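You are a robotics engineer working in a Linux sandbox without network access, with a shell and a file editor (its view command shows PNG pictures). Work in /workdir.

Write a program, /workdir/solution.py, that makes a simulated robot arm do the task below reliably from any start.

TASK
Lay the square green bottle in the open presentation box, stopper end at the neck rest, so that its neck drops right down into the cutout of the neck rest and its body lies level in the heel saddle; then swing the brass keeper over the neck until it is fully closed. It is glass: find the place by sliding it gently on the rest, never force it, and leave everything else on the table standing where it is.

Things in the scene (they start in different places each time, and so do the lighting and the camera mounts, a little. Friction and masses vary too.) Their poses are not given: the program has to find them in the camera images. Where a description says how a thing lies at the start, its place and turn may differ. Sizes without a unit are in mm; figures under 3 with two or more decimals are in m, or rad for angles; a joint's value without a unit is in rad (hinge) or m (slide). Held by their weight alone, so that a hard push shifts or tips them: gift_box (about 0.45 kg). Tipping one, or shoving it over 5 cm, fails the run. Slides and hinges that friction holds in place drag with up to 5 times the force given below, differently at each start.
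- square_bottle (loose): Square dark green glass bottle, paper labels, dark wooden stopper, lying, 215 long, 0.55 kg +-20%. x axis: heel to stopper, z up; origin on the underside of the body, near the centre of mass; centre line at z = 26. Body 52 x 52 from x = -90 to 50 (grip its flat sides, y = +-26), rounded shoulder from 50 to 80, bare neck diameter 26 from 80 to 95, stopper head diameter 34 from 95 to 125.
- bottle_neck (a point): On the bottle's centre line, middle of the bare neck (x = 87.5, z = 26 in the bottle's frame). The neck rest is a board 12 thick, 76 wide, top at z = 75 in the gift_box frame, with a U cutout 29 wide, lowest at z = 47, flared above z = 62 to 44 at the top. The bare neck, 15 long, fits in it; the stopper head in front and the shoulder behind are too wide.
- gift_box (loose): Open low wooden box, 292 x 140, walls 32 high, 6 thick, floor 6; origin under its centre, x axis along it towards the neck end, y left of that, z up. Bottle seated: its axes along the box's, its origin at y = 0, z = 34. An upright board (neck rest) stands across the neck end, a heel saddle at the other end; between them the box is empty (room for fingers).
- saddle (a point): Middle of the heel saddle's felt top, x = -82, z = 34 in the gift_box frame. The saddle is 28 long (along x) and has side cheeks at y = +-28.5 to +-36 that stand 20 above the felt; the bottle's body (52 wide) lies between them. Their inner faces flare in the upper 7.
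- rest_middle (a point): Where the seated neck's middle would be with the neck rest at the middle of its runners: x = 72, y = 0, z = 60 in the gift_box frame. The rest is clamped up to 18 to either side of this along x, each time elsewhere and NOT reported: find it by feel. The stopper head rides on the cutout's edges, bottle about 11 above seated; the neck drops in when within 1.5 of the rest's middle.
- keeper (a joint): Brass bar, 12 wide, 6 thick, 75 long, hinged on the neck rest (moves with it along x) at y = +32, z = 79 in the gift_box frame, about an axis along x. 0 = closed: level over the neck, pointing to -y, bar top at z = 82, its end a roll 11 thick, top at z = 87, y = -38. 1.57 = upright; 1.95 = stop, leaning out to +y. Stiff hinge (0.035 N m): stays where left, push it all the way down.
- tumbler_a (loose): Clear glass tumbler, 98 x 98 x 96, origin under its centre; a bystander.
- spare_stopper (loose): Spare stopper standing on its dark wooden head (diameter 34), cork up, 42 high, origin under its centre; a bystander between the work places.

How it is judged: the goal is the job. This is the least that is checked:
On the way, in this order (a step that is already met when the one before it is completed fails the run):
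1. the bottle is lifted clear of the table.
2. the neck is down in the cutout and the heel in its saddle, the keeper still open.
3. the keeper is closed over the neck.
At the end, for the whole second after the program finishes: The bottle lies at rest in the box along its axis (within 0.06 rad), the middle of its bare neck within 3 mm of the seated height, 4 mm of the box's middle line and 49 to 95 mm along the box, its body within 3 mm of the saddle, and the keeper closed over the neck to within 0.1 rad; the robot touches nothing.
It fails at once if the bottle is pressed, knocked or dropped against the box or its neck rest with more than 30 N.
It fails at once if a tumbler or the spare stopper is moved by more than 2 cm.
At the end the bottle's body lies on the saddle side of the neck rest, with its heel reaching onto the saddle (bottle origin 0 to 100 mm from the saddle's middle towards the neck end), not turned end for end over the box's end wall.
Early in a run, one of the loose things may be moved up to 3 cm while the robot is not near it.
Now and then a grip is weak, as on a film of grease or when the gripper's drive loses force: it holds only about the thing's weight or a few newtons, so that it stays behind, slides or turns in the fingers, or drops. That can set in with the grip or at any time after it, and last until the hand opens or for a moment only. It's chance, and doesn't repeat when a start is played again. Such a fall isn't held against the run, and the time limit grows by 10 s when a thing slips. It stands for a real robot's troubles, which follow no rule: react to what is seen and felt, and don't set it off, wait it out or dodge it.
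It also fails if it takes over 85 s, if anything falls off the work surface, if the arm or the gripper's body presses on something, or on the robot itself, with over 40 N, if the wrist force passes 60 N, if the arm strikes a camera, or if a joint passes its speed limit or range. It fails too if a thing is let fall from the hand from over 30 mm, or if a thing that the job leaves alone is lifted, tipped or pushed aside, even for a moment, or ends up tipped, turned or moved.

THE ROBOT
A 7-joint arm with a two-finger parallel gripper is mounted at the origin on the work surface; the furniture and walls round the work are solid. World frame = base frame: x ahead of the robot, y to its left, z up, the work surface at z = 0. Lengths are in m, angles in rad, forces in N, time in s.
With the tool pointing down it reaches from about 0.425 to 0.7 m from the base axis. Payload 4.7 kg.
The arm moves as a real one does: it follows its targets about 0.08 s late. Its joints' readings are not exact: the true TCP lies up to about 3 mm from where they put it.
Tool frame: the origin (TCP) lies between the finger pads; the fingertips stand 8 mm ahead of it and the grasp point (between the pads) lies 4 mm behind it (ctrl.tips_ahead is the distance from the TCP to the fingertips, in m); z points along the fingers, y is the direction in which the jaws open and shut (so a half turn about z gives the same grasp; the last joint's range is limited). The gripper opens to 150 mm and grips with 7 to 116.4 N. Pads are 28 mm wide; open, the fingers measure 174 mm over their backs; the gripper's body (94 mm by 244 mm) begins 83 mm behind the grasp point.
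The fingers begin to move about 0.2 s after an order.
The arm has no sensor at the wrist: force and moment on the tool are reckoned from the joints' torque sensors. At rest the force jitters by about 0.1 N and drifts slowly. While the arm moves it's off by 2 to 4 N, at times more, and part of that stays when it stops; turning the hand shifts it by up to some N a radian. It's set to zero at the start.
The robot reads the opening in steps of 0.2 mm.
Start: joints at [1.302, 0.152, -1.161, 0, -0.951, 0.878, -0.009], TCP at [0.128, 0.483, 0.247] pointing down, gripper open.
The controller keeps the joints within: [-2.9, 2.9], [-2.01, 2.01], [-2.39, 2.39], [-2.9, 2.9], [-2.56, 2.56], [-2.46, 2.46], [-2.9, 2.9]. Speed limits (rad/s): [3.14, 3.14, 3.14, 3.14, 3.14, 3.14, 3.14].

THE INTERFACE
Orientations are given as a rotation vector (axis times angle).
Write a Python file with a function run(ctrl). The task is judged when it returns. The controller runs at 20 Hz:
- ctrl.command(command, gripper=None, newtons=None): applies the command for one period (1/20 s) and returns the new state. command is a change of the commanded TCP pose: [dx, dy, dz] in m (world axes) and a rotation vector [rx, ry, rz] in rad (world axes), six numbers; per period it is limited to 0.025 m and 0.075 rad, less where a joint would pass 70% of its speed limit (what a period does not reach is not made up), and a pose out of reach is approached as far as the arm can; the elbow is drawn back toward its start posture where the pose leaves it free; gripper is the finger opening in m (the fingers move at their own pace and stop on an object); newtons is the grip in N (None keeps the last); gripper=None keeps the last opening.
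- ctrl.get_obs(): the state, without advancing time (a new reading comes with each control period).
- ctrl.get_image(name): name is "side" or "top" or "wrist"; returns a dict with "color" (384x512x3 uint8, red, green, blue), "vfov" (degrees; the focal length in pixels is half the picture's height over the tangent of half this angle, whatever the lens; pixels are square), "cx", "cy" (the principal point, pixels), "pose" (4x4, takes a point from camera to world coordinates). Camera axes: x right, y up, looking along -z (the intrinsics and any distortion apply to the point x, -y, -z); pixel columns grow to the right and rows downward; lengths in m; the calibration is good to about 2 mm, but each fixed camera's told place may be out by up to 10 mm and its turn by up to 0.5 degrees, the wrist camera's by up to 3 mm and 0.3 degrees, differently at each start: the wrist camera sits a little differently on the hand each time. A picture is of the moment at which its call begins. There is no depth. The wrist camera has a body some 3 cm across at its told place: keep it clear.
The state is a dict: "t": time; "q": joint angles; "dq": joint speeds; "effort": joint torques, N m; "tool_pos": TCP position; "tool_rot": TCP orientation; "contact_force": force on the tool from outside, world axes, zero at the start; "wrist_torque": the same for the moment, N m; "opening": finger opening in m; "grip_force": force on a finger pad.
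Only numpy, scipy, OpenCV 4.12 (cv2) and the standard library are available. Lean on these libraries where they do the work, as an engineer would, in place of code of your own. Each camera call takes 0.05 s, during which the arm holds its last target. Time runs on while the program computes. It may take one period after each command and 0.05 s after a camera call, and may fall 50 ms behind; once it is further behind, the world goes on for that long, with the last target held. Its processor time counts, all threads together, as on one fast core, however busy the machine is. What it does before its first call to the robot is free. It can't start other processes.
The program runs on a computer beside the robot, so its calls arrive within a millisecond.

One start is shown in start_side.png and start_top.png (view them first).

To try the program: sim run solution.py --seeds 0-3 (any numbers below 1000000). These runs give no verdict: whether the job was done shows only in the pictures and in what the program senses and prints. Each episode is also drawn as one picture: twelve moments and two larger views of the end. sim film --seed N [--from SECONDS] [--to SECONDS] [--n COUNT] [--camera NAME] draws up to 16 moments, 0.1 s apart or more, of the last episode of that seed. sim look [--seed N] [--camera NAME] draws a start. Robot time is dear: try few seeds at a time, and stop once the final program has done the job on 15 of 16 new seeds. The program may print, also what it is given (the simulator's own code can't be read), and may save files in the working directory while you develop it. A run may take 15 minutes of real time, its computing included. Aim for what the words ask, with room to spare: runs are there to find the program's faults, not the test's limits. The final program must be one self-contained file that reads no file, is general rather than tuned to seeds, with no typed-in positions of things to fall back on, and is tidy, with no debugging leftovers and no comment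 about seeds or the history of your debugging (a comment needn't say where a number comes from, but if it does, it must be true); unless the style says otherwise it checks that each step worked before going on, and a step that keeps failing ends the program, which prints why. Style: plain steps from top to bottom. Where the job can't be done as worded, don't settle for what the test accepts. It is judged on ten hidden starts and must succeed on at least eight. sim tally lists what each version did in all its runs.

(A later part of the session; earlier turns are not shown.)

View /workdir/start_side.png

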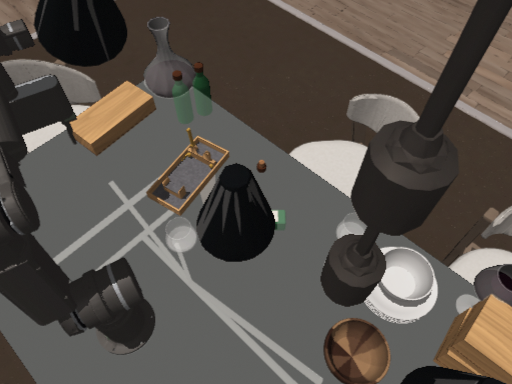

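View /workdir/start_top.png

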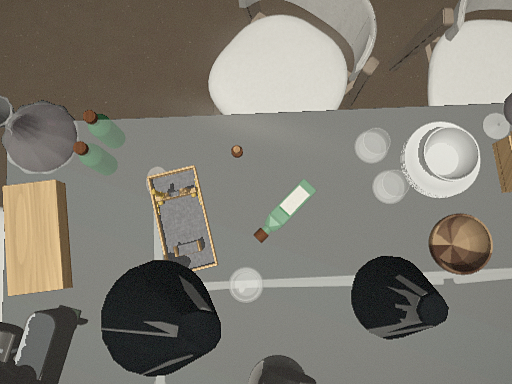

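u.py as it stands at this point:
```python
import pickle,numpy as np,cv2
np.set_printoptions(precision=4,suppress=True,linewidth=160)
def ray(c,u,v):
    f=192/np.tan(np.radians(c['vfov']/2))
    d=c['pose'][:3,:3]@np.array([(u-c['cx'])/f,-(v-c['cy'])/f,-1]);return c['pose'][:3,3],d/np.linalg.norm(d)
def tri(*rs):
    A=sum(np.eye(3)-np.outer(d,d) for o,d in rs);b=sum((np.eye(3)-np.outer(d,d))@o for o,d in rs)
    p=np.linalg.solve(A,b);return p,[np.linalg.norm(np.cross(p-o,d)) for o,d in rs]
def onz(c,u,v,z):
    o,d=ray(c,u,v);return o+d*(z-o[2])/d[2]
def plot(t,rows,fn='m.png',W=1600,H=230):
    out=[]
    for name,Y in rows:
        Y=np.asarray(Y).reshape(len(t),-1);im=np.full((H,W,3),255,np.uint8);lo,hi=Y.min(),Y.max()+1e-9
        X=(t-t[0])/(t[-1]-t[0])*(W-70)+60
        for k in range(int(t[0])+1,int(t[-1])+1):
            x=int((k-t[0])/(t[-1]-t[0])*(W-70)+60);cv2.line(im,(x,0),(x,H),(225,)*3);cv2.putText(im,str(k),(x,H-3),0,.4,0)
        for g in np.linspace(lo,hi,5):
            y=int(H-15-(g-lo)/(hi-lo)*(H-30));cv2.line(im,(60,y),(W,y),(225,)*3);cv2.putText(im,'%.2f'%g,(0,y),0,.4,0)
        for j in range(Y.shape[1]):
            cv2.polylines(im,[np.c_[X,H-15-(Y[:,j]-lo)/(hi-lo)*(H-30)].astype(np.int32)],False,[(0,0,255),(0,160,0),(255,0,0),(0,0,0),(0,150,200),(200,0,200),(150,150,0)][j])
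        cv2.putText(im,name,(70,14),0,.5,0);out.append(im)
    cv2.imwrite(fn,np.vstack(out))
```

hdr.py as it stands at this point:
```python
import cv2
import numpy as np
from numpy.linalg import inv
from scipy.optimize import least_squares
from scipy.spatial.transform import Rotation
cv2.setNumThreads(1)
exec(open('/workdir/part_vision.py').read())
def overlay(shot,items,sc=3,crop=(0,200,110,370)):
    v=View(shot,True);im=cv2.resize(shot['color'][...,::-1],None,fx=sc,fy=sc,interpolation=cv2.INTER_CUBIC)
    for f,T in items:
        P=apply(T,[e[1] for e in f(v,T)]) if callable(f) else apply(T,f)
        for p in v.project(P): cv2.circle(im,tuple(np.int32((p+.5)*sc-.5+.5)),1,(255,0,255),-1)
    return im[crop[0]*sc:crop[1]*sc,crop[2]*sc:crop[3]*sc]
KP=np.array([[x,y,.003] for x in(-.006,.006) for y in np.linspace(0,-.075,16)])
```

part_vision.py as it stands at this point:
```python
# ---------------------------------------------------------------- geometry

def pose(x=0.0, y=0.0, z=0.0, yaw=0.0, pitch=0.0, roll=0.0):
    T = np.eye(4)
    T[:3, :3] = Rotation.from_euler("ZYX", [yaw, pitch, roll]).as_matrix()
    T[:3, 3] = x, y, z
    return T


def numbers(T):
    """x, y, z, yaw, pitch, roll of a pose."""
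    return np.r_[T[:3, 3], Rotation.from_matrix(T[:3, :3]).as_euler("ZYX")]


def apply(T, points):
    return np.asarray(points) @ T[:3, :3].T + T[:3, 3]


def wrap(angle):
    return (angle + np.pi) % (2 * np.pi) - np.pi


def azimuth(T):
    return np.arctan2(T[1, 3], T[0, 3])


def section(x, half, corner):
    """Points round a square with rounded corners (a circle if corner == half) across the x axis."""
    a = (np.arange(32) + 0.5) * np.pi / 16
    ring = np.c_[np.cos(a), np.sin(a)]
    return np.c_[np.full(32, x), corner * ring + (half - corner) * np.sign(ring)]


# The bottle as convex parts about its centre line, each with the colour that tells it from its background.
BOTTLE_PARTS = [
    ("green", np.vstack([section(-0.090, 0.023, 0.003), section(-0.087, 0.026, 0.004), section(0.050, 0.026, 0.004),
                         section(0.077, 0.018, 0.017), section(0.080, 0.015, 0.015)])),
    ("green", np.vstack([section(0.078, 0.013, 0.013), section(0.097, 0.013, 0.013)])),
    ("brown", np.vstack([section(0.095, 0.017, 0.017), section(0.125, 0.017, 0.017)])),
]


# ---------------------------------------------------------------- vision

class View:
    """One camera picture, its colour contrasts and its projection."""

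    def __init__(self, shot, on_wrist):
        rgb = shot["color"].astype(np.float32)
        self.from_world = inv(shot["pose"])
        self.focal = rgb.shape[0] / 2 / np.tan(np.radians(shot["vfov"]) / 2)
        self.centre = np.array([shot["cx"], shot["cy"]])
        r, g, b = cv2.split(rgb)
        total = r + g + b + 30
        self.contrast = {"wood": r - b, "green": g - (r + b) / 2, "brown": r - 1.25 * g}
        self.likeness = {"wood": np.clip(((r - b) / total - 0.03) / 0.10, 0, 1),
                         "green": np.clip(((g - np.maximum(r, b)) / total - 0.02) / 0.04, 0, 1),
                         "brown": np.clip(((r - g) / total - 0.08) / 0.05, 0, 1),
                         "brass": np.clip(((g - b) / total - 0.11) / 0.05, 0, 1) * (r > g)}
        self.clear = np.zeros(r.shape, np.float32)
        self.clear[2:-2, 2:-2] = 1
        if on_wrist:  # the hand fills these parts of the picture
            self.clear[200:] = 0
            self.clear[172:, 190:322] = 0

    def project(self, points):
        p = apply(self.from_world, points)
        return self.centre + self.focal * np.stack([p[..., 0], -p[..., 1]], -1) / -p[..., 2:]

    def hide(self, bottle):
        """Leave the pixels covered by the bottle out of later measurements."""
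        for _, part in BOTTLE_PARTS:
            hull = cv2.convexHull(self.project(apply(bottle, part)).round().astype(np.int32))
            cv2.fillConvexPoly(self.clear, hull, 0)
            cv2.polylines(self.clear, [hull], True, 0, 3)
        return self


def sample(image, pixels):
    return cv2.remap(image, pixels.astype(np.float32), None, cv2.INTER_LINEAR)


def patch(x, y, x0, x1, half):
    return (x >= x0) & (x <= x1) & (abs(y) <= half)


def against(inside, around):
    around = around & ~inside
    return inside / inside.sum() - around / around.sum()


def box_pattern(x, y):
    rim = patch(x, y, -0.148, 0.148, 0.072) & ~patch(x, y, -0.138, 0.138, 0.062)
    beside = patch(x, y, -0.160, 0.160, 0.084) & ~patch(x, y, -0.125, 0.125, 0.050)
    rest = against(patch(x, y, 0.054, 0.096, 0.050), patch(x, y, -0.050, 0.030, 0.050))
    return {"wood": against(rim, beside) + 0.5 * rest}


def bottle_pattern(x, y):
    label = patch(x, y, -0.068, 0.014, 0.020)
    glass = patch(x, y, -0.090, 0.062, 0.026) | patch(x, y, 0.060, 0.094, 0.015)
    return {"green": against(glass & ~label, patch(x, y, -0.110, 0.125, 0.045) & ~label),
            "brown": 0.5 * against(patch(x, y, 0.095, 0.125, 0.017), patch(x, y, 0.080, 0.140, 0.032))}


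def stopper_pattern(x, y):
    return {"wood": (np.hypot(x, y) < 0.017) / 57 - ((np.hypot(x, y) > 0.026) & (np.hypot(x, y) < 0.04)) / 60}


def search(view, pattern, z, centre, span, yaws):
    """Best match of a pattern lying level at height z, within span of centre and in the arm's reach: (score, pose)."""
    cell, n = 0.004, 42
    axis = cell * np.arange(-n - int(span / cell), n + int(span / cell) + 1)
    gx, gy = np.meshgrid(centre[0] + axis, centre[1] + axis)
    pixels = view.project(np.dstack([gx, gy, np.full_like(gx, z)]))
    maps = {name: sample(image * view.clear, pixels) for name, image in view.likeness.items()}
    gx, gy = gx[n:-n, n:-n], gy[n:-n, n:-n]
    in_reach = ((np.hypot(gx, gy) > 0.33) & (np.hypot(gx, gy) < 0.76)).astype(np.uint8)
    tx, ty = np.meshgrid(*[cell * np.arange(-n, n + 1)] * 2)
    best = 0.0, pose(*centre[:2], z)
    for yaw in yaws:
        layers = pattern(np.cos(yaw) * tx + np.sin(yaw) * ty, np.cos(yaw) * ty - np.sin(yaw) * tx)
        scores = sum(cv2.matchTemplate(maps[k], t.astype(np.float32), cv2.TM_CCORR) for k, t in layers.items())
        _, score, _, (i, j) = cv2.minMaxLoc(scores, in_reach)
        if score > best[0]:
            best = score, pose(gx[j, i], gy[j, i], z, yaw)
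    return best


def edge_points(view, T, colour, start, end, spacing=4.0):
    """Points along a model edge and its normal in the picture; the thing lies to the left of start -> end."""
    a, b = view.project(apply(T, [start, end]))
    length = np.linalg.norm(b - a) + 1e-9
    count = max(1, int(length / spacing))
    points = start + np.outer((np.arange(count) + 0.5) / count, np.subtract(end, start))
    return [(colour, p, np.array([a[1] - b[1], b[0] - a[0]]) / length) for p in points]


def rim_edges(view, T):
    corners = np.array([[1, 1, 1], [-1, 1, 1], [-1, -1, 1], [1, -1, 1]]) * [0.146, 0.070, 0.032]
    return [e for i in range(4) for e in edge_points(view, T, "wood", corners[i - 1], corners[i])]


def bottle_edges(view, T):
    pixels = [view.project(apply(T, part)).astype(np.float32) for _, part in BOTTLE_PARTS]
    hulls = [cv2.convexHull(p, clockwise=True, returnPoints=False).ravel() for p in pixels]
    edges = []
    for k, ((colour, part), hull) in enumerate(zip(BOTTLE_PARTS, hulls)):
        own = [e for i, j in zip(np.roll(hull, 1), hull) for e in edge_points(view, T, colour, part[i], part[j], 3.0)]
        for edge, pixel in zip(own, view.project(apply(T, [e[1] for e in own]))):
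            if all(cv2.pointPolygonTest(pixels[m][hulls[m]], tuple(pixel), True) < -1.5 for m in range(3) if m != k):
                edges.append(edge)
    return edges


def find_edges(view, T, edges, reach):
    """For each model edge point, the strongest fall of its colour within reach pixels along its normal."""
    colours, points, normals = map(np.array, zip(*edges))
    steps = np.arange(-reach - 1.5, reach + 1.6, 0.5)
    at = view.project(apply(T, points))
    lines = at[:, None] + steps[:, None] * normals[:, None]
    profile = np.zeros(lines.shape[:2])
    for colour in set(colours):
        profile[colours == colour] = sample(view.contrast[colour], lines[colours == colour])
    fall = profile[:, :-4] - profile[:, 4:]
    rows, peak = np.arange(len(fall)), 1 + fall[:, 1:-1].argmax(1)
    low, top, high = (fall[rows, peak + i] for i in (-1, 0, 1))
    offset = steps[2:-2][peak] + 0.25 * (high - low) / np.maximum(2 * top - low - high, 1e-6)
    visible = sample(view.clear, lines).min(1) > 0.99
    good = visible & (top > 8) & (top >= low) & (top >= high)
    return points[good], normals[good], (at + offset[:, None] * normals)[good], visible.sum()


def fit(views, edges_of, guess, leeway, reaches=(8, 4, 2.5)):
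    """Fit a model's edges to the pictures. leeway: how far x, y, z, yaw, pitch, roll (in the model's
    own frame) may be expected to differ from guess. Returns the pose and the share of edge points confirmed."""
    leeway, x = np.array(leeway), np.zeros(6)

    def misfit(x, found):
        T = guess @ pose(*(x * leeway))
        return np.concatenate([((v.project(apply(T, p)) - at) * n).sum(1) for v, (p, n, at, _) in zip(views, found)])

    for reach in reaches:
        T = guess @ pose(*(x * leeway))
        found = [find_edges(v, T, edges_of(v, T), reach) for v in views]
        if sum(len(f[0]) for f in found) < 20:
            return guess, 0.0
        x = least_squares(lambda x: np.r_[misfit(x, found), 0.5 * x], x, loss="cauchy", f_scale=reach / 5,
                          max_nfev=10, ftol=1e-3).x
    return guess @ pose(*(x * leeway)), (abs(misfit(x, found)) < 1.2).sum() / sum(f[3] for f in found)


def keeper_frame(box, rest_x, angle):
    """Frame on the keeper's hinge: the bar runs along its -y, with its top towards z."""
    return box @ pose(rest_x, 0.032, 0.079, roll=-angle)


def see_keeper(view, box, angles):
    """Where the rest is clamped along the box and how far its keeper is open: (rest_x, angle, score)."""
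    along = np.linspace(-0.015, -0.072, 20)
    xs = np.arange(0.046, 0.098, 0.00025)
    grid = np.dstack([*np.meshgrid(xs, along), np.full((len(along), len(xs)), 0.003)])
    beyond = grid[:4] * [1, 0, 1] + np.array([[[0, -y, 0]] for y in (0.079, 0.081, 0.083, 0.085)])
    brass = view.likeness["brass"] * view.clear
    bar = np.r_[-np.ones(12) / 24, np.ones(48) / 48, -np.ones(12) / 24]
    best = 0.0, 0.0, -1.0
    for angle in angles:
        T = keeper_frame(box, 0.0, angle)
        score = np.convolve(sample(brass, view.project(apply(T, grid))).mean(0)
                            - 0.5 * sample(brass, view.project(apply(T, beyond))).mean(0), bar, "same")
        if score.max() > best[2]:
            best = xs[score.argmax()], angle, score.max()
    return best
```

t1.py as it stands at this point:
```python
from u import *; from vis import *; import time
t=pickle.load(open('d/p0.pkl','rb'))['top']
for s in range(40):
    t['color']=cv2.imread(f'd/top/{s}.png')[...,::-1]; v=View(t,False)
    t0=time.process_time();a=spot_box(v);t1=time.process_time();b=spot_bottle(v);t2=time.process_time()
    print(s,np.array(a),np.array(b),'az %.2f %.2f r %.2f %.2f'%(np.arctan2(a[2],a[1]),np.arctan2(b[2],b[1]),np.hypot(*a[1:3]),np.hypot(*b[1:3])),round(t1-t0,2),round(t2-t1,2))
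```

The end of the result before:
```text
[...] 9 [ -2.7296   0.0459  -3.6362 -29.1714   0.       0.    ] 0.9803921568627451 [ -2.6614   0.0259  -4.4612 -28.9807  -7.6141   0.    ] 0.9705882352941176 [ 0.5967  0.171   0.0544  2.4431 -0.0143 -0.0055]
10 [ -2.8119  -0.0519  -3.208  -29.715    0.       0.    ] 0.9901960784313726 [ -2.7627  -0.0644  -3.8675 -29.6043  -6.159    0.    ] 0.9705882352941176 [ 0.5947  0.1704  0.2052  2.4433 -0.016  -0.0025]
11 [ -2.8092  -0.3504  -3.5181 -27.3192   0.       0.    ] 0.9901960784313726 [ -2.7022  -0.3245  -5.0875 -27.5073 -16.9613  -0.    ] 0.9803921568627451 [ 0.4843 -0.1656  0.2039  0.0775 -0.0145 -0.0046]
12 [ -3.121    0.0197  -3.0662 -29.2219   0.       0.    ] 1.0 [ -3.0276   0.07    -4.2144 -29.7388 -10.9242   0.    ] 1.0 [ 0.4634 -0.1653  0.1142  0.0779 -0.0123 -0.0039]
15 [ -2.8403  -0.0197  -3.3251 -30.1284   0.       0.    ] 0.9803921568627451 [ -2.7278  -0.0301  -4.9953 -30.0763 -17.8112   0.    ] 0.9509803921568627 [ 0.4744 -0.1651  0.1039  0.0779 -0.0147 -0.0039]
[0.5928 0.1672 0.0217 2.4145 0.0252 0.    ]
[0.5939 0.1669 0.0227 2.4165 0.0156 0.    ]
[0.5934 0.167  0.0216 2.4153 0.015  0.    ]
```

```bash
cd /workdir; python3 - <<'E'
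v=open('part_vision.py').read()
a=v.index('# The bottle as convex parts');b=v.index('# ---------------------------------------------------------------- vision')
v=v[:a]+'''# Outlines as convex parts, each with the colour that tells it from its background.
# The bottle's frame here has its origin on the centre line; the keeper's is that of keeper_frame().
BOTTLE_PARTS = [
    ("green", np.vstack([section(-0.090, 0.0225, 0.002), section(-0.087, 0.0254, 0.002), section(0.045, 0.0254, 0.002),
                         section(0.062, 0.024, 0.018), section(0.076, 0.0197, 0.0197), section(0.08, 0.0142, 0.0142)])),
    ("green", np.vstack([section(x, 0.01285, 0.01285) for x in (0.078, 0.097)])),
    ("brown", np.vstack([section(x, r, r) for x, r in
                         ((0.095, 0.0157), (0.096, 0.0167), (0.124, 0.0167), (0.125, 0.0157))])),
]
KEEPER_PARTS = [
    ("wood", np.array([[x, y, z] for x in (-0.006, 0.006) for y in (-0.070, -0.008) for z in (-0.003, 0.003)])),
    ("wood", np.vstack([section(x, 0.0055, 0.0055) for x in (-0.006, 0.006)]) + [0, -0.070, 0.0025]),
]


def keeper_frame(rest, angle):
    """Frame on the keeper's hinge: the bar runs along its -y, top side towards z."""
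    return rest @ pose(y=0.032, z=0.079, roll=-angle)


'''+v[b:]
a=v.index('def keeper_frame(box, rest_x, angle)')
v=v[:a]+'''def search_keeper(view, box):
    """Rough place of the neck rest along the box and rough angle of its keeper, from the brass in the picture."""
    brass = (view.likeness["brass"] - 0.3) * view.clear

    def cover(candidate):
        mask = view.mask(keeper_frame(box @ pose(candidate[0]), candidate[1]), KEEPER_PARTS)
        return cv2.mean(brass, mask)[0] * cv2.countNonZero(mask)

    return max(product(np.arange(0.052, 0.093, 0.004), np.arange(0, 2.0, 0.08)), key=cover)
'''
a=v.index('    def hide(self');b=v.index('def sample(')
v=v[:a]+'''    def mask(self, T, parts):
        mask = np.zeros(self.clear.shape, np.uint8)
        for _, part in parts:
            cv2.fillConvexPoly(mask, cv2.convexHull(self.project(apply(T, part)).round().astype(np.int32)), 1)
        return mask

    def hide(self, T, parts):
        """Leave the pixels covered by a thing out of later measurements."""
        self.clear[cv2.dilate(self.mask(T, parts), None) > 0] = 0


'''+v[b:]
a=v.index('def bottle_edges');b=v.index('def find_edges')
v=v[:a]+'''def outline_edges(parts, view, T):
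    pixels = [view.project(apply(T, part)).astype(np.float32) for _, part in parts]
    hulls = [cv2.convexHull(p, clockwise=True, returnPoints=False).ravel() for p in pixels]
    edges = []
    for k, ((colour, part), hull) in enumerate(zip(parts, hulls)):
        others = [pixels[m][hulls[m]] for m in range(len(parts)) if m != k]
        own = [e for i, j in zip(np.roll(hull, 1), hull) for e in edge_points(view, T, colour, part[i], part[j])]
        for edge, pixel in zip(own, view.project(apply(T, [e[1] for e in own]))):
            if all(cv2.pointPolygonTest(other, tuple(pixel), True) < -1.5 for other in others):
                edges.append(edge)
    return edges


bottle_edges = partial(outline_edges, BOTTLE_PARTS)
keeper_edges = partial(outline_edges, KEEPER_PARTS)


'''+v[b:]
v=v.replace(', spacing=4.0):','):').replace('int(length / spacing)','int(length / 3)')
head='''"""Lay the square bottle in the presentation box and close the keeper over its neck.

The top camera gives rough places. The wrist camera, which looks down on the neck of the held bottle,
gives exact ones. The last millimetres are found by sliding the stopper head lightly on the neck rest.

Poses are 4x4 matrices in the world frame. The "hand" frame has its origin at the TCP, z up along the
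fingers, x towards the wrist camera and y along the jaws' travel. The "rest" frame is the box's frame
shifted along its x to the middle of the neck rest.
"""
from functools import partial
from itertools import product

import cv2
import numpy as np
from numpy.linalg import inv, norm
from scipy.optimize import least_squares
from scipy.spatial.transform import Rotation

cv2.setNumThreads(1)

NECK_X = 0.0875        # middle of the bare neck along the bottle
LYING_Z = 0.026        # centre line of the bottle on the table
SEATED_Z = 0.060       # centre line of the bottle seated in the box
RIDING = 0.011         # height above seated with the stopper head on the cutout's edges
TRAVEL_Z = 0.192       # TCP height: a held bottle clears the upright keeper and the elbow clears the high lamp
MIN_AZIMUTH = -0.33    # further to the right the forearm comes near the low lamp
MAX_TWIST = 2.83       # turn of the hand against the arm's plane that the last joint allows
OPEN = 0.076           # jaw opening round the bottle
GRIP = 50.0            # N
TOUCH = 2.5            # N with which the bottle is laid on the rest
BUMP = 20.0            # N at which any move is given up


class Failure(Exception):
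    """The job cannot go on."""


class Setback(Exception):
    """A step did not work; the bottle can be put down and taken afresh."""


'''
rest='''

# ---------------------------------------------------------------- motion

class Robot:
    """Moves the hand, keeping track of the commanded pose, and watches the force and the grip."""

    def __init__(self, ctrl):
        self.ctrl = ctrl
        self.state = ctrl.get_obs()
        self.target = self.hand()
        self.forces = [self.state["contact_force"]]
        self.holding = False

    def hand(self):
        T = pose(*self.state["tool_pos"])
        T[:3, :3] = Rotation.from_rotvec(self.state["tool_rot"]).as_matrix()
        return T @ pose(yaw=np.pi, roll=np.pi)

    def force(self, periods=3):
        return np.mean(self.forces[-periods:], axis=0)

    def look(self, camera="wrist"):
        shot = self.ctrl.get_image(camera)
        self.state = self.ctrl.get_obs()
        return View(shot, camera == "wrist")

    def step(self, target=None, **gripper):
        target = self.target if target is None else target
        turn = Rotation.from_matrix(target[:3, :3] @ self.target[:3, :3].T).as_rotvec()
        self.state = self.ctrl.command(np.r_[target[:3, 3] - self.target[:3, 3], turn], **gripper)
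        self.target = target
        self.forces.append(self.state["contact_force"])
        if self.holding and self.state["opening"] < 0.045:
            self.holding = False
            raise Setback("the bottle slid out of the fingers")

    def wait(self, seconds):
        for _ in range(round(seconds / 0.05)):
            self.step()

    def follow(self, poses, limit=BUMP):
        """Step through poses; on meeting a force over limit, step back and give up."""
        free, passed = self.force(), [self.target]
        for target in poses:
            self.step(target)
            passed.append(target)
            if norm(self.force(2) - free) > limit:
                for target in passed[:-8:-1]:
                    self.step(target)
                raise Setback("the hand met something in its way")

    def move(self, goal, speed=0.35, via_radius=None, limit=BUMP):
        """Move smoothly, swinging about the base so that the last joint never passes through its gap."""
        def polar(T):
            _, _, z, yaw, pitch, roll = numbers(T)
            return np.array([azimuth(T), norm(T[:2, 3]), z, wrap(yaw - azimuth(T)), pitch, roll])

        def along(s):
            a, r, z, twist, pitch, roll = start + s * change
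            r -= dip * np.sin(np.pi * s)
            return pose(r * np.cos(a), r * np.sin(a), z, a + twist, pitch, roll)

        start = polar(self.target)
        change = polar(goal) - start
        dip = max(0.0, start[1] + change[1] / 2 - via_radius) if via_radius else 0.0
        length = norm(goal[:3, 3] - self.target[:3, 3]) + dip
        turn = norm([change[0] + change[3], change[4], change[5]])
        seconds = max(1.5 * length / speed, 1.5 * turn / 1.4, 2.2 * np.sqrt(length), 0.2)
        s = np.linspace(0, 1, int(seconds / 0.05) + 2)[1:]
        self.follow(map(along, 3 * s ** 2 - 2 * s ** 3), limit)

    def settle(self, tolerance=0.001):
        """Wait for the joints to work off their friction."""
        self.wait(0.2)
        for _ in range(14):
            if norm((self.hand() - self.target)[:3, 3]) < tolerance and max(abs(self.state["dq"])) < 0.02:
                return
            self.step()

    def take_bearings(self):
        """Come to rest in free air and take the measured pose as the commanded one."""
        self.wait(0.7)
        self.target = self.hand()

    def lower(self, depth, speed, newtons):
        """Go down by at most depth until the hand is held up with newtons. True if it was."""
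        free = []
        for _ in range(int(depth / speed / 0.05)):
            self.step(pose(z=-speed * 0.05) @ self.target)
            free = free if len(free) >= 8 else free + [self.force(1)[2]]
            if self.force()[2] - np.median(free) > newtons:
                return True
        return False

    def rise(self, z=TRAVEL_Z):
        self.move(pose(z=z - self.target[2, 3]) @ self.target)

    def set_jaws(self, opening):
        self.holding = False
        self.step(gripper=opening, newtons=GRIP)
        self.wait(0.2)
        for _ in range(20):
            before = self.state["opening"]
            self.wait(0.1)
            if abs(self.state["opening"] - before) < 0.0005:
                return


def viewpoint(thing, back):
    """Hand pose at travel height, back from a thing along its x, kept within the arm's limits."""
    T = pose(*thing[:3, 3], numbers(thing)[3]) @ pose(-back)
    a, r = max(azimuth(T), MIN_AZIMUTH), np.clip(norm(T[:2, 3]), 0.44, 0.68)
    return pose(r * np.cos(a), r * np.sin(a), TRAVEL_Z, a + np.clip(wrap(numbers(T)[3] - a), -MAX_TWIST, MAX_TWIST))


def twist(T):
    return abs(wrap(numbers(T)[3] - azimuth(T)))


# ---------------------------------------------------------------- steps

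def survey(robot):
    """Rough poses of the box, the bottle and the spare stopper from the top camera."""
    if azimuth(robot.target) < 0.9:
        robot.move(pose(yaw=1.0) @ pose(0.48, 0, TRAVEL_Z))
    view, middle, span = robot.look("top"), (0.55, 0.1), 0.4
    box_score, box = search(view, box_pattern, 0.032, middle, span, np.arange(-np.pi, np.pi, 0.07))
    bottle_score, bottle = search(view, bottle_pattern, 0.035, middle, span, np.arange(-np.pi, np.pi, 0.1))
    if box_score < 0.25 or bottle_score < 0.4:
        raise Failure("the top camera does not show the " + ("box" if box_score < 0.25 else "bottle"))
    view.hide(bottle, BOTTLE_PARTS)
    view.hide(box, [("wood", np.array(list(product((-0.155, 0.155), (-0.085, 0.085), (0.0,)))))])
    _, stopper = search(view, stopper_pattern, 0.03, (box[:2, 3] + bottle[:2, 3]) / 2, 0.25, [0])
    return box, bottle, stopper


def find_bottle(robot, rough):
    """Exact pose of the bottle from two wrist pictures. Leaves the hand above it."""
    robot.move(viewpoint(rough, 0.05), via_radius=0.55)
    robot.take_bearings()
    views = [robot.look()]
    yaws = numbers(rough)[3] + np.arange(-0.5, 0.5, 0.06)
    _, bottle = max((search(views[0], bottle_pattern, z, rough[:2, 3], 0.07, yaws) for z in (0.035, 0.075)),
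                    key=lambda match: match[0])
    bottle, share = fit(views, bottle_edges, bottle, [0.02, 0.02, 0.02, 0.1, 0.15, 0], (10, 6, 3, 2.5))
    if share < 0.5:
        raise Setback("the wrist camera does not show the bottle where it was expected")
    robot.move(pose(z=min(0.0, bottle[2, 3] + 0.115 - TRAVEL_Z)) @ viewpoint(bottle, 0.0))
    robot.settle(0.002)
    views.append(robot.look())
    bottle, share = fit(views, bottle_edges, bottle, [0.01, 0.01, 0.02, 0.05, 0.15, 0], (5, 2.5))
    x, y, z, yaw, pitch, _ = numbers(bottle)
    if z < LYING_Z + 0.010 and abs(pitch) < 0.07:
        bottle, share = fit(views, bottle_edges, pose(x, y, LYING_Z, yaw), [0.01, 0.01, 0.004, 0.05, 0, 0], (4, 2.5))
        bottle[2, 3] = LYING_Z
    if share < 0.5:
        raise Setback("the two pictures of the bottle disagree")
    return bottle


def grip(robot, bottle, reverse=False):
    """Close the jaws on the bottle's flat sides at its centre of mass."""
    x, y, z, yaw, pitch, _ = numbers(bottle)
    grasp = pose(x, y, z - 0.003, yaw, np.clip(pitch, -0.3, 0.3)) @ pose(yaw=np.pi * reverse)
    robot.move(pose(z=robot.target[2, 3] - grasp[2, 3]) @ grasp)
    robot.move(pose(z=0.045) @ grasp)
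    robot.settle(0.002)
    robot.move(grasp, speed=0.08, limit=10)
    robot.settle()
    robot.set_jaws(0.035)
    if not 0.048 < robot.state["opening"] < 0.058:
        raise Setback(f"the jaws closed to {robot.state['opening'] * 1000:.0f} mm, not on the bottle's flat sides")
    robot.holding = True


def turn_bottle(robot, bottle, box, stopper):
    """With the neck towards the robot the hand cannot face it: lay the bottle down again a little turned."""
    outline = np.array(list(product(np.linspace(-0.09, 0.125, 9), (-0.026, 0.026), (0,))))

    def merit(spot):
        points = apply(spot, outline)
        radii = norm(points[:, :2], axis=1)
        room = min(norm(np.maximum(abs(apply(inv(box), points)[:, :2]) - [0.146, 0.070], 0), axis=1).min() - 0.03,
                   norm(points[:, :2] - stopper[:2, 3], axis=1).min() - 0.035,
                   radii.min() - 0.36, 0.73 - radii.max(), (azimuth(spot) - MIN_AZIMUTH - 0.05) / 2)
        return min(room, 0.04) - 0.2 * norm(spot[:2, 3] - bottle[:2, 3])

    spots = []
    for dx, dy, side in product(np.arange(-0.06, 0.061, 0.02), np.arange(-0.06, 0.061, 0.02), (-1, 1)):
        place = pose(dx, dy) @ bottle
        spots.append(pose(*place[:3, 3], azimuth(place) + side * (MAX_TWIST - 0.15)))
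    spot = max(spots, key=merit)
    grip(robot, bottle, reverse=True)
    robot.rise(robot.target[2, 3] + 0.05)
    robot.move(pose(z=robot.target[2, 3] - LYING_Z) @ spot @ pose(yaw=np.pi))
    put_down(robot)
    return spot


class Hold:
    """How the bottle sits in the hand, as the wrist camera sees it."""

    def __init__(self, robot, bottle):
        view, hand = robot.look(), robot.hand()
        bottle, share = fit([view], bottle_edges, bottle, [0.01, 0.01, 0.01, 0.02, 0, 0])
        if share < 0.6:
            raise Setback("the bottle is not in the hand as it should be")
        self.bottle = inv(hand) @ bottle
        self.seen = self.see(view, hand, self.bottle)

    @staticmethod
    def see(view, hand, guess):
        seen, share = fit([view], bottle_edges, hand @ guess, [0.01, 0.002, 0.01, 0.01, 0.1, 0], (10, 4, 2.5))
        if share < 0.6:
            raise Setback("the bottle has turned or slid far in the fingers")
        return inv(hand) @ seen

    def slipped(self, view, hand):
        """True if the bottle has moved in the fingers; its new place is then taken over."""
        seen = self.see(view, hand, self.seen)
        marks = [[0.05, 0, 0], [0.11, 0, 0]]
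        shift = abs(apply(seen, marks) - apply(self.seen, marks)).max(axis=0)
        if np.all(shift < [0.0015, 0.002, 0.003]):
            return False
        self.bottle, self.seen = seen @ inv(self.seen) @ self.bottle, seen
        return True


def pick_up(robot, bottle):
    grip(robot, bottle)
    hold = Hold(robot, bottle)
    robot.move(pose(z=0.02) @ robot.target, speed=0.1)
    robot.wait(0.2)
    if hold.slipped(robot.look(), robot.hand()):
        raise Setback("the bottle slipped as it was lifted")
    robot.rise()
    return hold


def put_down(robot, speed=0.03, newtons=10.0):
    """Lower a held bottle on to what is under it, let go and withdraw upwards."""
    if robot.holding:
        try:
            robot.lower(robot.target[2, 3] - (LYING_Z - 0.003), speed, newtons)
            robot.wait(0.2)
        except Setback as setback:
            print(setback)
    robot.set_jaws(OPEN)
    robot.rise()


def see_box(view, box, rest_x, angle):
    """Refine the box's pose, the rest's place along it and the keeper's angle."""
    box, share = fit([view], rim_edges, box, [0.02, 0.02, 0.005, 0.1, 0, 0])
    if share < 0.6:
        raise Setback("the box's rim is not clear in the wrist picture")
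    if rest_x is None:
        rest_x, angle = search_keeper(view, box)
    guess = keeper_frame(box @ pose(rest_x), angle)
    keeper, share = fit([view], keeper_edges, guess, [0.004, 0, 0, 0, 0, 0.1], (5, 3, 2.5))
    if share < 0.4:
        raise Setback("the keeper is not clear in the wrist picture")
    change = numbers(inv(guess) @ keeper)
    return box, rest_x + change[0], angle - change[5]
'''
open('solution.py','w').write(head+v+rest)
E
```

```bash
cd /workdir; python3 - <<'E'
s=open('solution.py').read()
s=s[:s.index('def see_box(')]
s+='''class Box:
    """The box, the place of its neck rest and the angle of its keeper, as the wrist camera sees them."""

    def __init__(self, view, rough):
        score, self.pose = search(view, box_pattern, 0.032, rough[:2, 3], 0.07,
                                  numbers(rough)[3] + np.arange(-0.4, 0.4, 0.04))
        self.pose[2, 3] = 0.0
        self.update(view, search_afresh=True)

    @property
    def rest(self):
        return self.pose @ pose(self.rest_x)

    def update(self, view, search_afresh=False):
        self.pose, share = fit([view], rim_edges, self.pose, [0.02, 0.02, 0.005, 0.1, 0, 0], (12, 6, 2.5))
        if share < 0.6:
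            raise Setback("the box's rim is not clear in the wrist picture")
        if search_afresh:
            self.rest_x, self.angle = search_keeper(view, self.pose)
        guess = keeper_frame(self.rest, self.angle)
        keeper, share = fit([view], keeper_edges, guess, [0.004, 0, 0, 0, 0, 0.1], (5, 3, 2.5))
        if share < 0.4:
            raise Setback("the keeper is not clear in the wrist picture")
        change = numbers(inv(guess) @ keeper)
        self.rest_x, self.angle = self.rest_x + change[0], self.angle - change[5]

    def seat(self, ahead=0.0, above=0.0):
        """The bottle's pose when seated, shifted along the box and upwards."""
        return self.rest @ pose(ahead - NECK_X, 0, SEATED_Z + above)

    def neck_offset(self, bottle):
        """Where the bottle's neck is against its seated place, along the box's axes."""
        return apply(inv(self.seat()) @ bottle, [NECK_X, 0, 0]) - [NECK_X, 0, 0]


def look_past_bottle(robot, hold):
    """A wrist picture with the held bottle left out, and whether the bottle has slipped."""
    view, hand = robot.look(), robot.hand()
    slipped = hold.slipped(view, hand)
    view.hide(hand @ hold.bottle, BOTTLE_PARTS)
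    return view, slipped


def carry_to_box(robot, hold, rough):
    robot.move(viewpoint(rough, 0.02), via_radius=0.5)
    robot.settle(0.003)
    box = Box(look_past_bottle(robot, hold)[0], rough)
    if box.angle < 1.3:
        raise Failure("the keeper is not open")
    return box


def line_up(robot, hold, box):
    """Bring the bottle level over its seat, a little short of it, so that the stopper head is over the rest."""
    robot.move(pose(z=robot.target[2, 3] - (box.seat() @ inv(hold.bottle))[2, 3]) @ box.seat(-SHORT) @ inv(hold.bottle))
    robot.move(box.seat(-SHORT, 0.045) @ inv(hold.bottle), limit=10)
    for _ in range(4):
        robot.settle()
        box.update(look_past_bottle(robot, hold)[0])
        goal = box.seat(-SHORT, 0.024) @ inv(hold.bottle)
        error = numbers(inv(goal) @ robot.hand())
        if np.all(abs(error[:4]) < [0.002, 0.0012, 0.003, 0.008]):
            return
        robot.move(goal, speed=0.06, limit=10)
    if np.any(abs(error[:4]) > [0.004, 0.003, 0.005, 0.02]):
        raise Setback("the bottle will not line up with the box")


def slide_into_cutout(robot, hold, box):
    """Lay the stopper head on the rest and slide it along lightly until the neck drops in."""
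    def height():
        return box.neck_offset(robot.hand() @ hold.bottle)[2]

    def ride(advance):
        """One period of sliding, giving way up or down to keep the touch light."""
        excess = robot.force()[2] - free - TOUCH
        robot.step(pose(z=np.clip(0.0001 * excess, -0.0003, 0.0005)) @ robot.target @ pose(advance))
        if norm(robot.force() - [0, 0, free]) > 12:
            raise Setback("the bottle catches on the rest")
        return height() < RIDING / 2

    robot.lower(height() - RIDING - 0.005, 0.008, TOUCH + 1)
    free = np.median([f[2] for f in robot.forces[-12:]])
    while robot.force()[2] - free < TOUCH and height() > RIDING / 2:
        robot.step(pose(z=-0.00025) @ robot.target)
    for place in (0.0, 0.0, 0.0015, -0.0015, 0.003, -0.003):
        view, slipped = look_past_bottle(robot, hold)
        if slipped:
            raise Setback("the bottle slipped in the fingers on the rest")
        box.update(view)
        distance = place - box.neck_offset(robot.hand() @ hold.bottle)[0]
        periods = int(abs(distance) / 0.00025) + 1
        if any(ride(distance / periods if i < periods else 0.0) for i in range(periods + 30)):
            break
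    else:
        raise Setback("the neck does not drop into the cutout")
    robot.lower(height() + 0.005, 0.006, TOUCH + 1)
    robot.set_jaws(OPEN)


def check_seated(robot, box):
    robot.rise(0.13)
    robot.settle(0.002)
    view = robot.look()
    bottle, share = fit([view], bottle_edges, box.seat(), [0.01, 0.005, 0.01, 0.02, 0.02, 0])
    view.hide(bottle, BOTTLE_PARTS)
    box.update(view)
    offset = box.neck_offset(bottle)
    print("seated", offset * 1000, share, numbers(inv(box.pose) @ bottle))
    if share < 0.6 or np.any(abs(offset) > [0.004, 0.004, 0.005]) or abs(numbers(inv(box.pose) @ bottle)[3]) > 0.05:
        raise Setback("the bottle does not lie in its seat")


def close_keeper(robot, box):
    """Sweep the keeper over with the tip of the left finger and press it on to its stop."""
    # Jaw opening and lean keep the hand's body and the arm towards the middle of the table.
    side = np.clip((azimuth(box.rest) - 0.15) / 0.3, -1, 1)
    opening = 0.1 + 0.05 * side
    fingertip = pose(0, opening / 2, -robot.ctrl.tips_ahead)

    def pushing(angle):
        x, y, z = apply(keeper_frame(np.eye(4), angle), [0, -0.060, 0.003])
        return box.rest @ pose(x, y, z if angle < np.pi / 2 else 0.139, roll=0.13 * side) @ inv(fingertip)

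    first = box.angle + 0.35
    robot.rise()
    robot.step(gripper=opening)
    robot.move(pose(z=TRAVEL_Z - pushing(first)[2, 3]) @ pushing(first))
    robot.move(pushing(first), speed=0.15, limit=10)
    robot.settle(0.002)
    robot.follow(map(pushing, np.arange(first, 0.15, -0.035)), limit=15)
    robot.wait(0.2)
    pressed = robot.lower(0.02, 0.01, 7.0)
    print("keeper", pressed, apply(inv(box.rest) @ robot.hand() @ fingertip, [0, 0, 0]) * 1000)
    robot.rise()


def check_closed(robot, box):
    """Seen from aside, the keeper's end shows how high it stands."""
    robot.move(pose(z=0.15) @ box.seat(above=-SEATED_Z) @ pose(y=-0.08 if azimuth(box.rest) > 0.15 else 0.08))
    robot.settle(0.002)
    view = robot.look()
    box.update(view, search_afresh=True)
    print("angle", box.angle)
    return box.angle < 0.08


def run(ctrl):
    robot = Robot(ctrl)
    robot.step(gripper=OPEN, newtons=GRIP)
    try:
        rough_box, rough_bottle, stopper = survey(robot)
        bottle = find_bottle(robot, rough_bottle)
        if twist(bottle) > MAX_TWIST:
            bottle = find_bottle(robot, turn_bottle(robot, bottle, rough_box, stopper))
        hold = pick_up(robot, bottle)
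        box = carry_to_box(robot, hold, rough_box)
        line_up(robot, hold, box)
        slide_into_cutout(robot, hold, box)
        check_seated(robot, box)
        close_keeper(robot, box)
        check_closed(robot, box)
    except (Failure, Setback) as failure:
        print("Stopped:", failure)
'''
s=s.replace("TRAVEL_Z = 0.192 ","SHORT = 0.007          # the head is laid on the rest this far short of the drop\nTRAVEL_Z = 0.192 ")
open('solution.py','w').write(s)
E
cat > mkdbg.py <<'E'
import sys
s=open('/workdir/solution.py').read()
s+='''
import pickle as _pk, os as _os, time as _tm
_run=run
def run(ctrl):
    np.set_printoptions(precision=4,suppress=True,linewidth=170)
    D=[];L=[];G=globals();cur={}
    class C:
        tips_ahead=ctrl.tips_ahead
        def get_obs(s): return ctrl.get_obs()
        def get_image(s,n):
            c=ctrl.get_image(n);D.append(dict(c,obs=ctrl.get_obs()));return c
        def command(s,c,**k):
            k=_hook(cur,L,k)
            o=ctrl.command(c,**k);L.append(dict(o,cmd=cur['r'].target[:3,3]+c[:3]));return o
    ri=Robot.__init__
    def init(s,c): ri(s,c);cur['r']=s
    Robot.__init__=init
    def w(n):
        f=G[n]
        def g(*a,**k):
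            cur['stage']=n;cur['n']=len(L);print('%5.1f'%ctrl.get_obs()['t'],n);return f(*a,**k)
        G[n]=g
    for n in 'survey find_bottle turn_bottle pick_up put_down carry_to_box line_up slide_into_cutout check_seated close_keeper check_closed'.split(): w(n)
    f0=fit
    def f1(v,e,*a,**k):
        T,q=f0(v,e,*a,**k);nm='rim' if e is rim_edges else 'bot' if e is bottle_edges else 'kee'
        D[-1].setdefault('fits',[]).append((nm,T,q))
        if VERB or q<.7: print('      ',len(D)-1,nm,numbers(T),'%.2f'%q)
        return T,q
    G['fit']=f1
    try: _run(C())
    finally: _pk.dump((D,L),open('/workdir/d/r_%d.pkl'%int(abs(D[0]['pose'][0,3])*1e6),'wb'));print('log r_%d'%int(abs(D[0]['pose'][0,3])*1e6))
def _hook(cur,L,k): return k
VERB=%s
'''.replace('VERB=%s','VERB='+(sys.argv[1] if len(sys.argv)>1 else '0'))
if len(sys.argv)>2: s+=open(sys.argv[2]).read()
open('/workdir/dbg.py','w').write(s)
E
cat > t6.py <<'E'
from u import *; from solution import *; import time
t=pickle.load(open('d/p2.pkl','rb'))[0][0];O=[]
class Rb:
    target=pose(0,.5)
    def look(s,n): return View(t,False)
for s in range(80):
    t['color']=cv2.imread(f'd/top/{s}.png')[...,::-1];t0=time.process_time()
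    try:b,o,st=survey(Rb())
    except Exception as e: print(s,e);continue
    v=View(t,False);im=t['color'][...,::-1].copy()
    for T,c in ((b,(0,0,255)),(o,(255,0,0)),(st,(0,255,255))):
        p=v.project(apply(T,[[0,0,0],[.12*(T is not st),0,0]])).astype(int);cv2.line(im,p[0],p[1],c,2);cv2.circle(im,p[0],4,c)
    O.append(cv2.resize(cv2.putText(im[90:290,100:400].copy(),str(s),(3,15),0,.6,(0,255,255),2),None,fx=.66,fy=.66))
print(time.process_time()-t0)
while len(O)%10:O.append(O[0]*0)
cv2.imwrite('m.png',np.vstack([np.hstack(O[i:i+10]) for i in range(0,len(O),10)]))
E
python3 t6.py
```

View /workdir/m.png

```text
0.2742284640000001
```

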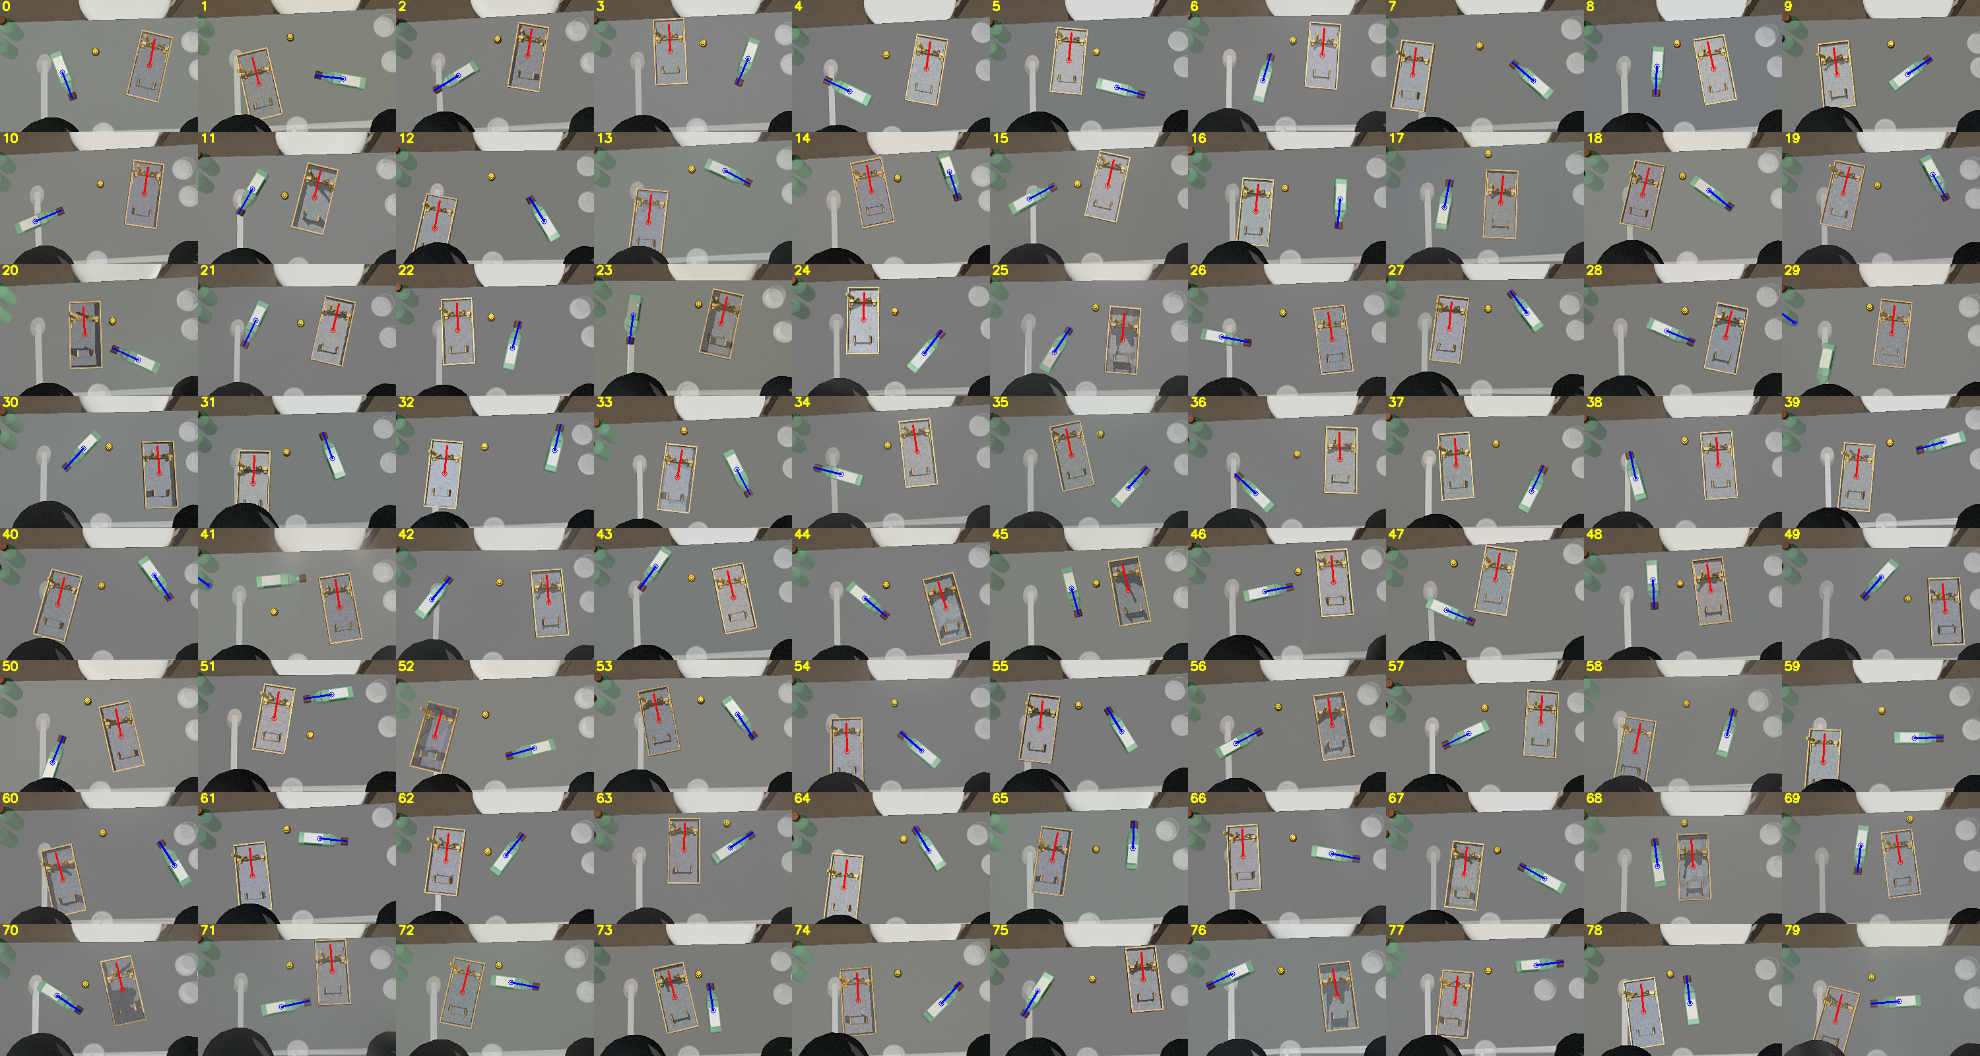

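```bash
cd /workdir; python3 - <<'E'
s=open('solution.py').read()
s=s.replace("np.hypot(gx, gy) < 0.76","np.hypot(gx, gy) < 0.73")
s=s.replace('''    return {"green": against(glass & ~label, patch(x, y, -0.110, 0.125, 0.045) & ~label),''','''    return {"green": against(glass & ~label, patch(x, y, -0.110, 0.125, 0.045)) - 0.2 * label / label.sum(),''')
open('solution.py','w').write(s)
E
cat > t7.py <<'E'
from u import *; from solution import *
t=pickle.load(open('d/p2.pkl','rb'))[0][0];O=[]
for s in range(80):
    t['color']=cv2.imread(f'd/top/{s}.png')[...,::-1];v=View(t,False)
    a,T=search(v,bottle_pattern,.035,(.55,.1),.4,np.arange(-np.pi,np.pi,.1));v.hide(T,BOTTLE_PARTS);v.clear=cv2.erode(v.clear,None,iterations=3)
    b,T2=search(v,bottle_pattern,.035,(.55,.1),.4,np.arange(-np.pi,np.pi,.1))
    if a<.9 or b>.45:print(s,'%.2f %.2f'%(a,b),numbers(T)[[0,1,3]],numbers(T2)[[0,1,3]])
E
python3 t7.py; python3 mkdbg.py 1; sim run dbg.py --seeds 30
```

```text
0 1.21 0.73 [ 0.498   0.248  -2.7416] [0.566  0.456  0.9584]
2 1.10 0.56 [0.486  0.248  2.1584] [0.546  0.484  0.7584]
3 1.02 0.61 [ 0.57   -0.144   2.7584] [0.566  0.46   0.9584]
4 1.24 0.73 [0.414  0.264  1.1584] [0.542  0.48   1.0584]
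5 1.07 0.70 [ 0.438  -0.028  -1.8416] [0.558  0.464  0.9584]
8 1.18 0.64 [ 0.522   0.204  -3.1416] [0.546  0.484  0.8584]
9 1.12 0.70 [ 0.494  -0.024  -0.9416] [0.578  0.444  0.9584]
10 1.08 0.45 [ 0.422   0.36   -1.1416] [0.546  0.484  0.8584]
11 1.14 0.60 [0.562  0.284  2.6584] [0.558  0.468  0.9584]
14 1.16 0.74 [ 0.646  -0.16   -2.8416] [0.554  0.472  1.0584]
15 1.14 0.46 [ 0.518   0.348  -1.0416] [0.546  0.484  0.7584]
16 1.24 0.69 [ 0.526  -0.136   3.0584] [0.566  0.46   0.8584]
18 1.14 0.74 [ 0.562  -0.02   -2.2416] [0.566  0.452  0.9584]
19 1.12 0.65 [ 0.638  -0.136  -2.6416] [0.554  0.472  0.9584]
20 1.15 0.59 [ 0.402  -0.076   1.1584] [0.546  0.484  0.8584]
22 1.12 0.68 [ 0.45    0.016  -0.2416] [0.558  0.46   0.9584]
26 1.07 0.60 [ 0.49    0.372  -1.7416] [0.542  0.488  0.7584]
29 0.72 0.71 [0.374  0.328  2.9584] [0.55   0.464  0.9584]
32 1.20 0.49 [ 0.582  -0.164  -0.2416] [0.542  0.488  0.7584]
33 1.15 0.78 [ 0.498  -0.096  -2.6416] [0.546  0.444  1.0584]
36 1.11 0.71 [0.39   0.22   0.8584] [0.558  0.456  0.9584]
37 1.18 0.75 [ 0.406  -0.112  -0.4416] [0.566  0.46   0.9584]
38 1.10 0.67 [0.45   0.292  0.2584] [0.558  0.468  0.9584]
39 1.12 0.66 [ 0.622  -0.18    1.8584] [0.57   0.456  0.9584]
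40 1.03 0.66 [ 0.614  -0.144  -2.5416] [0.566  0.46   0.8584]
41 0.74 0.72 [ 0.59    0.18   -1.4416] [0.554  0.472  0.9584]
43 1.14 0.66 [0.65   0.26   2.6584] [0.562  0.464  0.9584]
44 1.29 0.75 [ 0.506   0.204  -2.2416] [0.57   0.452  1.0584]
45 1.22 0.65 [ 0.55    0.168  -2.8416] [0.55   0.476  0.9584]
46 1.21 0.57 [ 0.534   0.188  -1.3416] [0.566  0.46   0.8584]
47 1.14 0.67 [ 0.454   0.256  -1.9416] [0.562  0.464  0.9584]
48 1.23 0.67 [ 0.586   0.224  -3.0416] [0.542  0.46   0.9584]
49 1.07 0.56 [0.602  0.092  2.4584] [0.57   0.456  0.8584]
50 0.98 0.60 [ 0.366   0.284  -0.3416] [0.558  0.468  0.8584]
52 1.21 0.62 [ 0.434  -0.076   1.8584] [0.546  0.484  0.7584]
53 1.15 0.68 [ 0.582  -0.1    -2.5416] [0.578  0.444  0.9584]
54 0.89 0.54 [ 0.422  -0.04    0.8584] [0.546  0.484  0.7584]
56 1.20 0.68 [ 0.446   0.308  -1.0416] [0.55   0.476  0.9584]
57 1.21 0.73 [0.494  0.16   2.0584] [0.554  0.452  0.9584]
59 1.14 0.72 [ 0.482  -0.052  -1.5416] [0.546  0.484  0.9584]
61 1.09 0.56 [ 0.614  -0.004  -1.6416] [0.562  0.464  0.8584]
62 1.24 0.72 [ 0.538   0.044  -0.6416] [0.554  0.472  0.9584]
63 0.99 0.69 [ 0.574  -0.068  -0.9416] [0.566  0.452  0.9584]
64 1.09 0.74 [ 0.566  -0.076   0.6584] [0.546  0.448  0.9584]
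65 1.18 0.63 [ 0.574  -0.096  -0.0416] [0.558  0.468  0.9584]
66 0.89 0.70 [ 0.55   -0.1    -1.7416] [0.562  0.46   0.9584]
67 1.16 0.73 [ 0.442  -0.164   1.0584] [0.574  0.436  1.0584]
68 1.02 0.57 [0.49   0.2    0.1584] [0.554  0.472  0.9584]
69 1.06 0.67 [0.582  0.18   3.0584] [0.542  0.488  0.8584]
70 0.89 0.12 [ 0.498   0.272  -2.1416] [0.562  0.044  1.6584]
71 0.78 0.17 [ 0.454   0.156  -1.3416] [0.566  0.46   0.7584]
74 1.12 0.63 [ 0.474  -0.124  -0.7416] [0.566  0.46   0.9584]
75 1.04 0.66 [0.518  0.312  2.6584] [0.554  0.472  0.9584]
77 1.10 0.48 [ 0.642  -0.128  -1.4416] [0.57   0.456  0.9584]
78 1.03 0.53 [0.47   0.06   0.1584] [0.554  0.472  0.9584]
79 0.74 0.35 [0.478  0.012  1.6584] [0.546  0.484  0.8584]
seed 30: ran (30.03 s, 0.68 s of it while the program computed)
  peaks (forces smoothed over 0.04 s; joint_speed as a share of its limit): {'wrist_N': 10.59, 'joint_speed': 0.4}
  printed:
      0.1 survey
      0.4 find_bottle
           1 bot [0.5933 0.1669 0.0212 2.4139 0.0318 0.    ] 1.00
           2 bot [0.5941 0.1662 0.0218 2.4142 0.0052 0.    ] 0.99
           2 bot [0.5942 0.1661 0.0217 2.4142 0.     0.    ] 0.99
      5.2 pick_up
           3 bot [0.5951 0.1653 0.0229 2.4134 0.     0.    ] 0.99
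           3 bot [ 0.595   0.1653  0.0227  2.4133 -0.0009  0.    ] 0.99
           4 bot [ 0.5942  0.165   0.0408  2.4137 -0.0039  0.0056] 0.98
      9.3 carry_to_box
           5 bot [ 0.4628 -0.1616  0.1901  0.0717 -0.0229  0.0003] 0.95
           5 rim [ 0.4683 -0.1419 -0.0035  0.051   0.      0.    ] 0.94
           5 kee [ 0.5416 -0.1061  0.0755  0.051   0.     -1.6848] 0.63
     12.2 line_up
           6 bot [ 0.4492 -0.1426  0.1023  0.0519 -0.0056  0.0005] 0.93
           6 rim [ 0.468  -0.1423 -0.0036  0.0499  0.      0.    ] 0.96
           6 kee [ 0.5417 -0.1066  0.0754  0.0499  0.     -1.6895] 0.79
           7 bot [ 0.4488 -0.143   0.0793  0.0505 -0.0123  0.0013] 0.97
           7 rim [ 0.468  -0.1424 -0.0035  0.0505  0.      0.    ] 0.93
           7 kee [ 0.5415 -0.1067  0.0755  0.0505  0.     -1.6914] 0.59
     14.3 slide_into_cutout
           8 bot [ 0.4486 -0.1437  0.0669  0.0493 -0.005  -0.0001] 0.93
           8 rim [ 0.468  -0.1425 -0.0035  0.0504  0.      0.    ] 0.92
           8 kee [ 0.5418 -0.1067  0.0755  0.0504  0.     -1.6929] 0.54
     20.1 check_seated
           9 bot [ 0.4569 -0.1428  0.0541  0.0523 -0.0024  0.    ] 1.00
           9 rim [ 0.4681 -0.1421 -0.0034  0.05    0.      0.    ] 0.96
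           9 kee [ 0.5416 -0.1064  0.0756  0.05    0.     -1.6858] 0.69
    seated [ 1.033   0.0619 -2.3023] 1.0 [-0.0113 -0.0001  0.0575  0.0023 -0.0024  0.    ]
     20.9 close_keeper
    keeper True [ -0.1591 -26.8782  85.3207]
     27.5 check_closed
           10 rim [ 0.4681 -0.1424 -0.0039  0.0504  0.      0.    ] 1.00
           10 kee [ 0.5414 -0.1067  0.0751  0.0504  0.     -0.0778] 0.85
    angle 0.07780711320477857
    log r_307136
seed 30 drawn, picture: /workdir/pics/film_5_30.png
1 run
```

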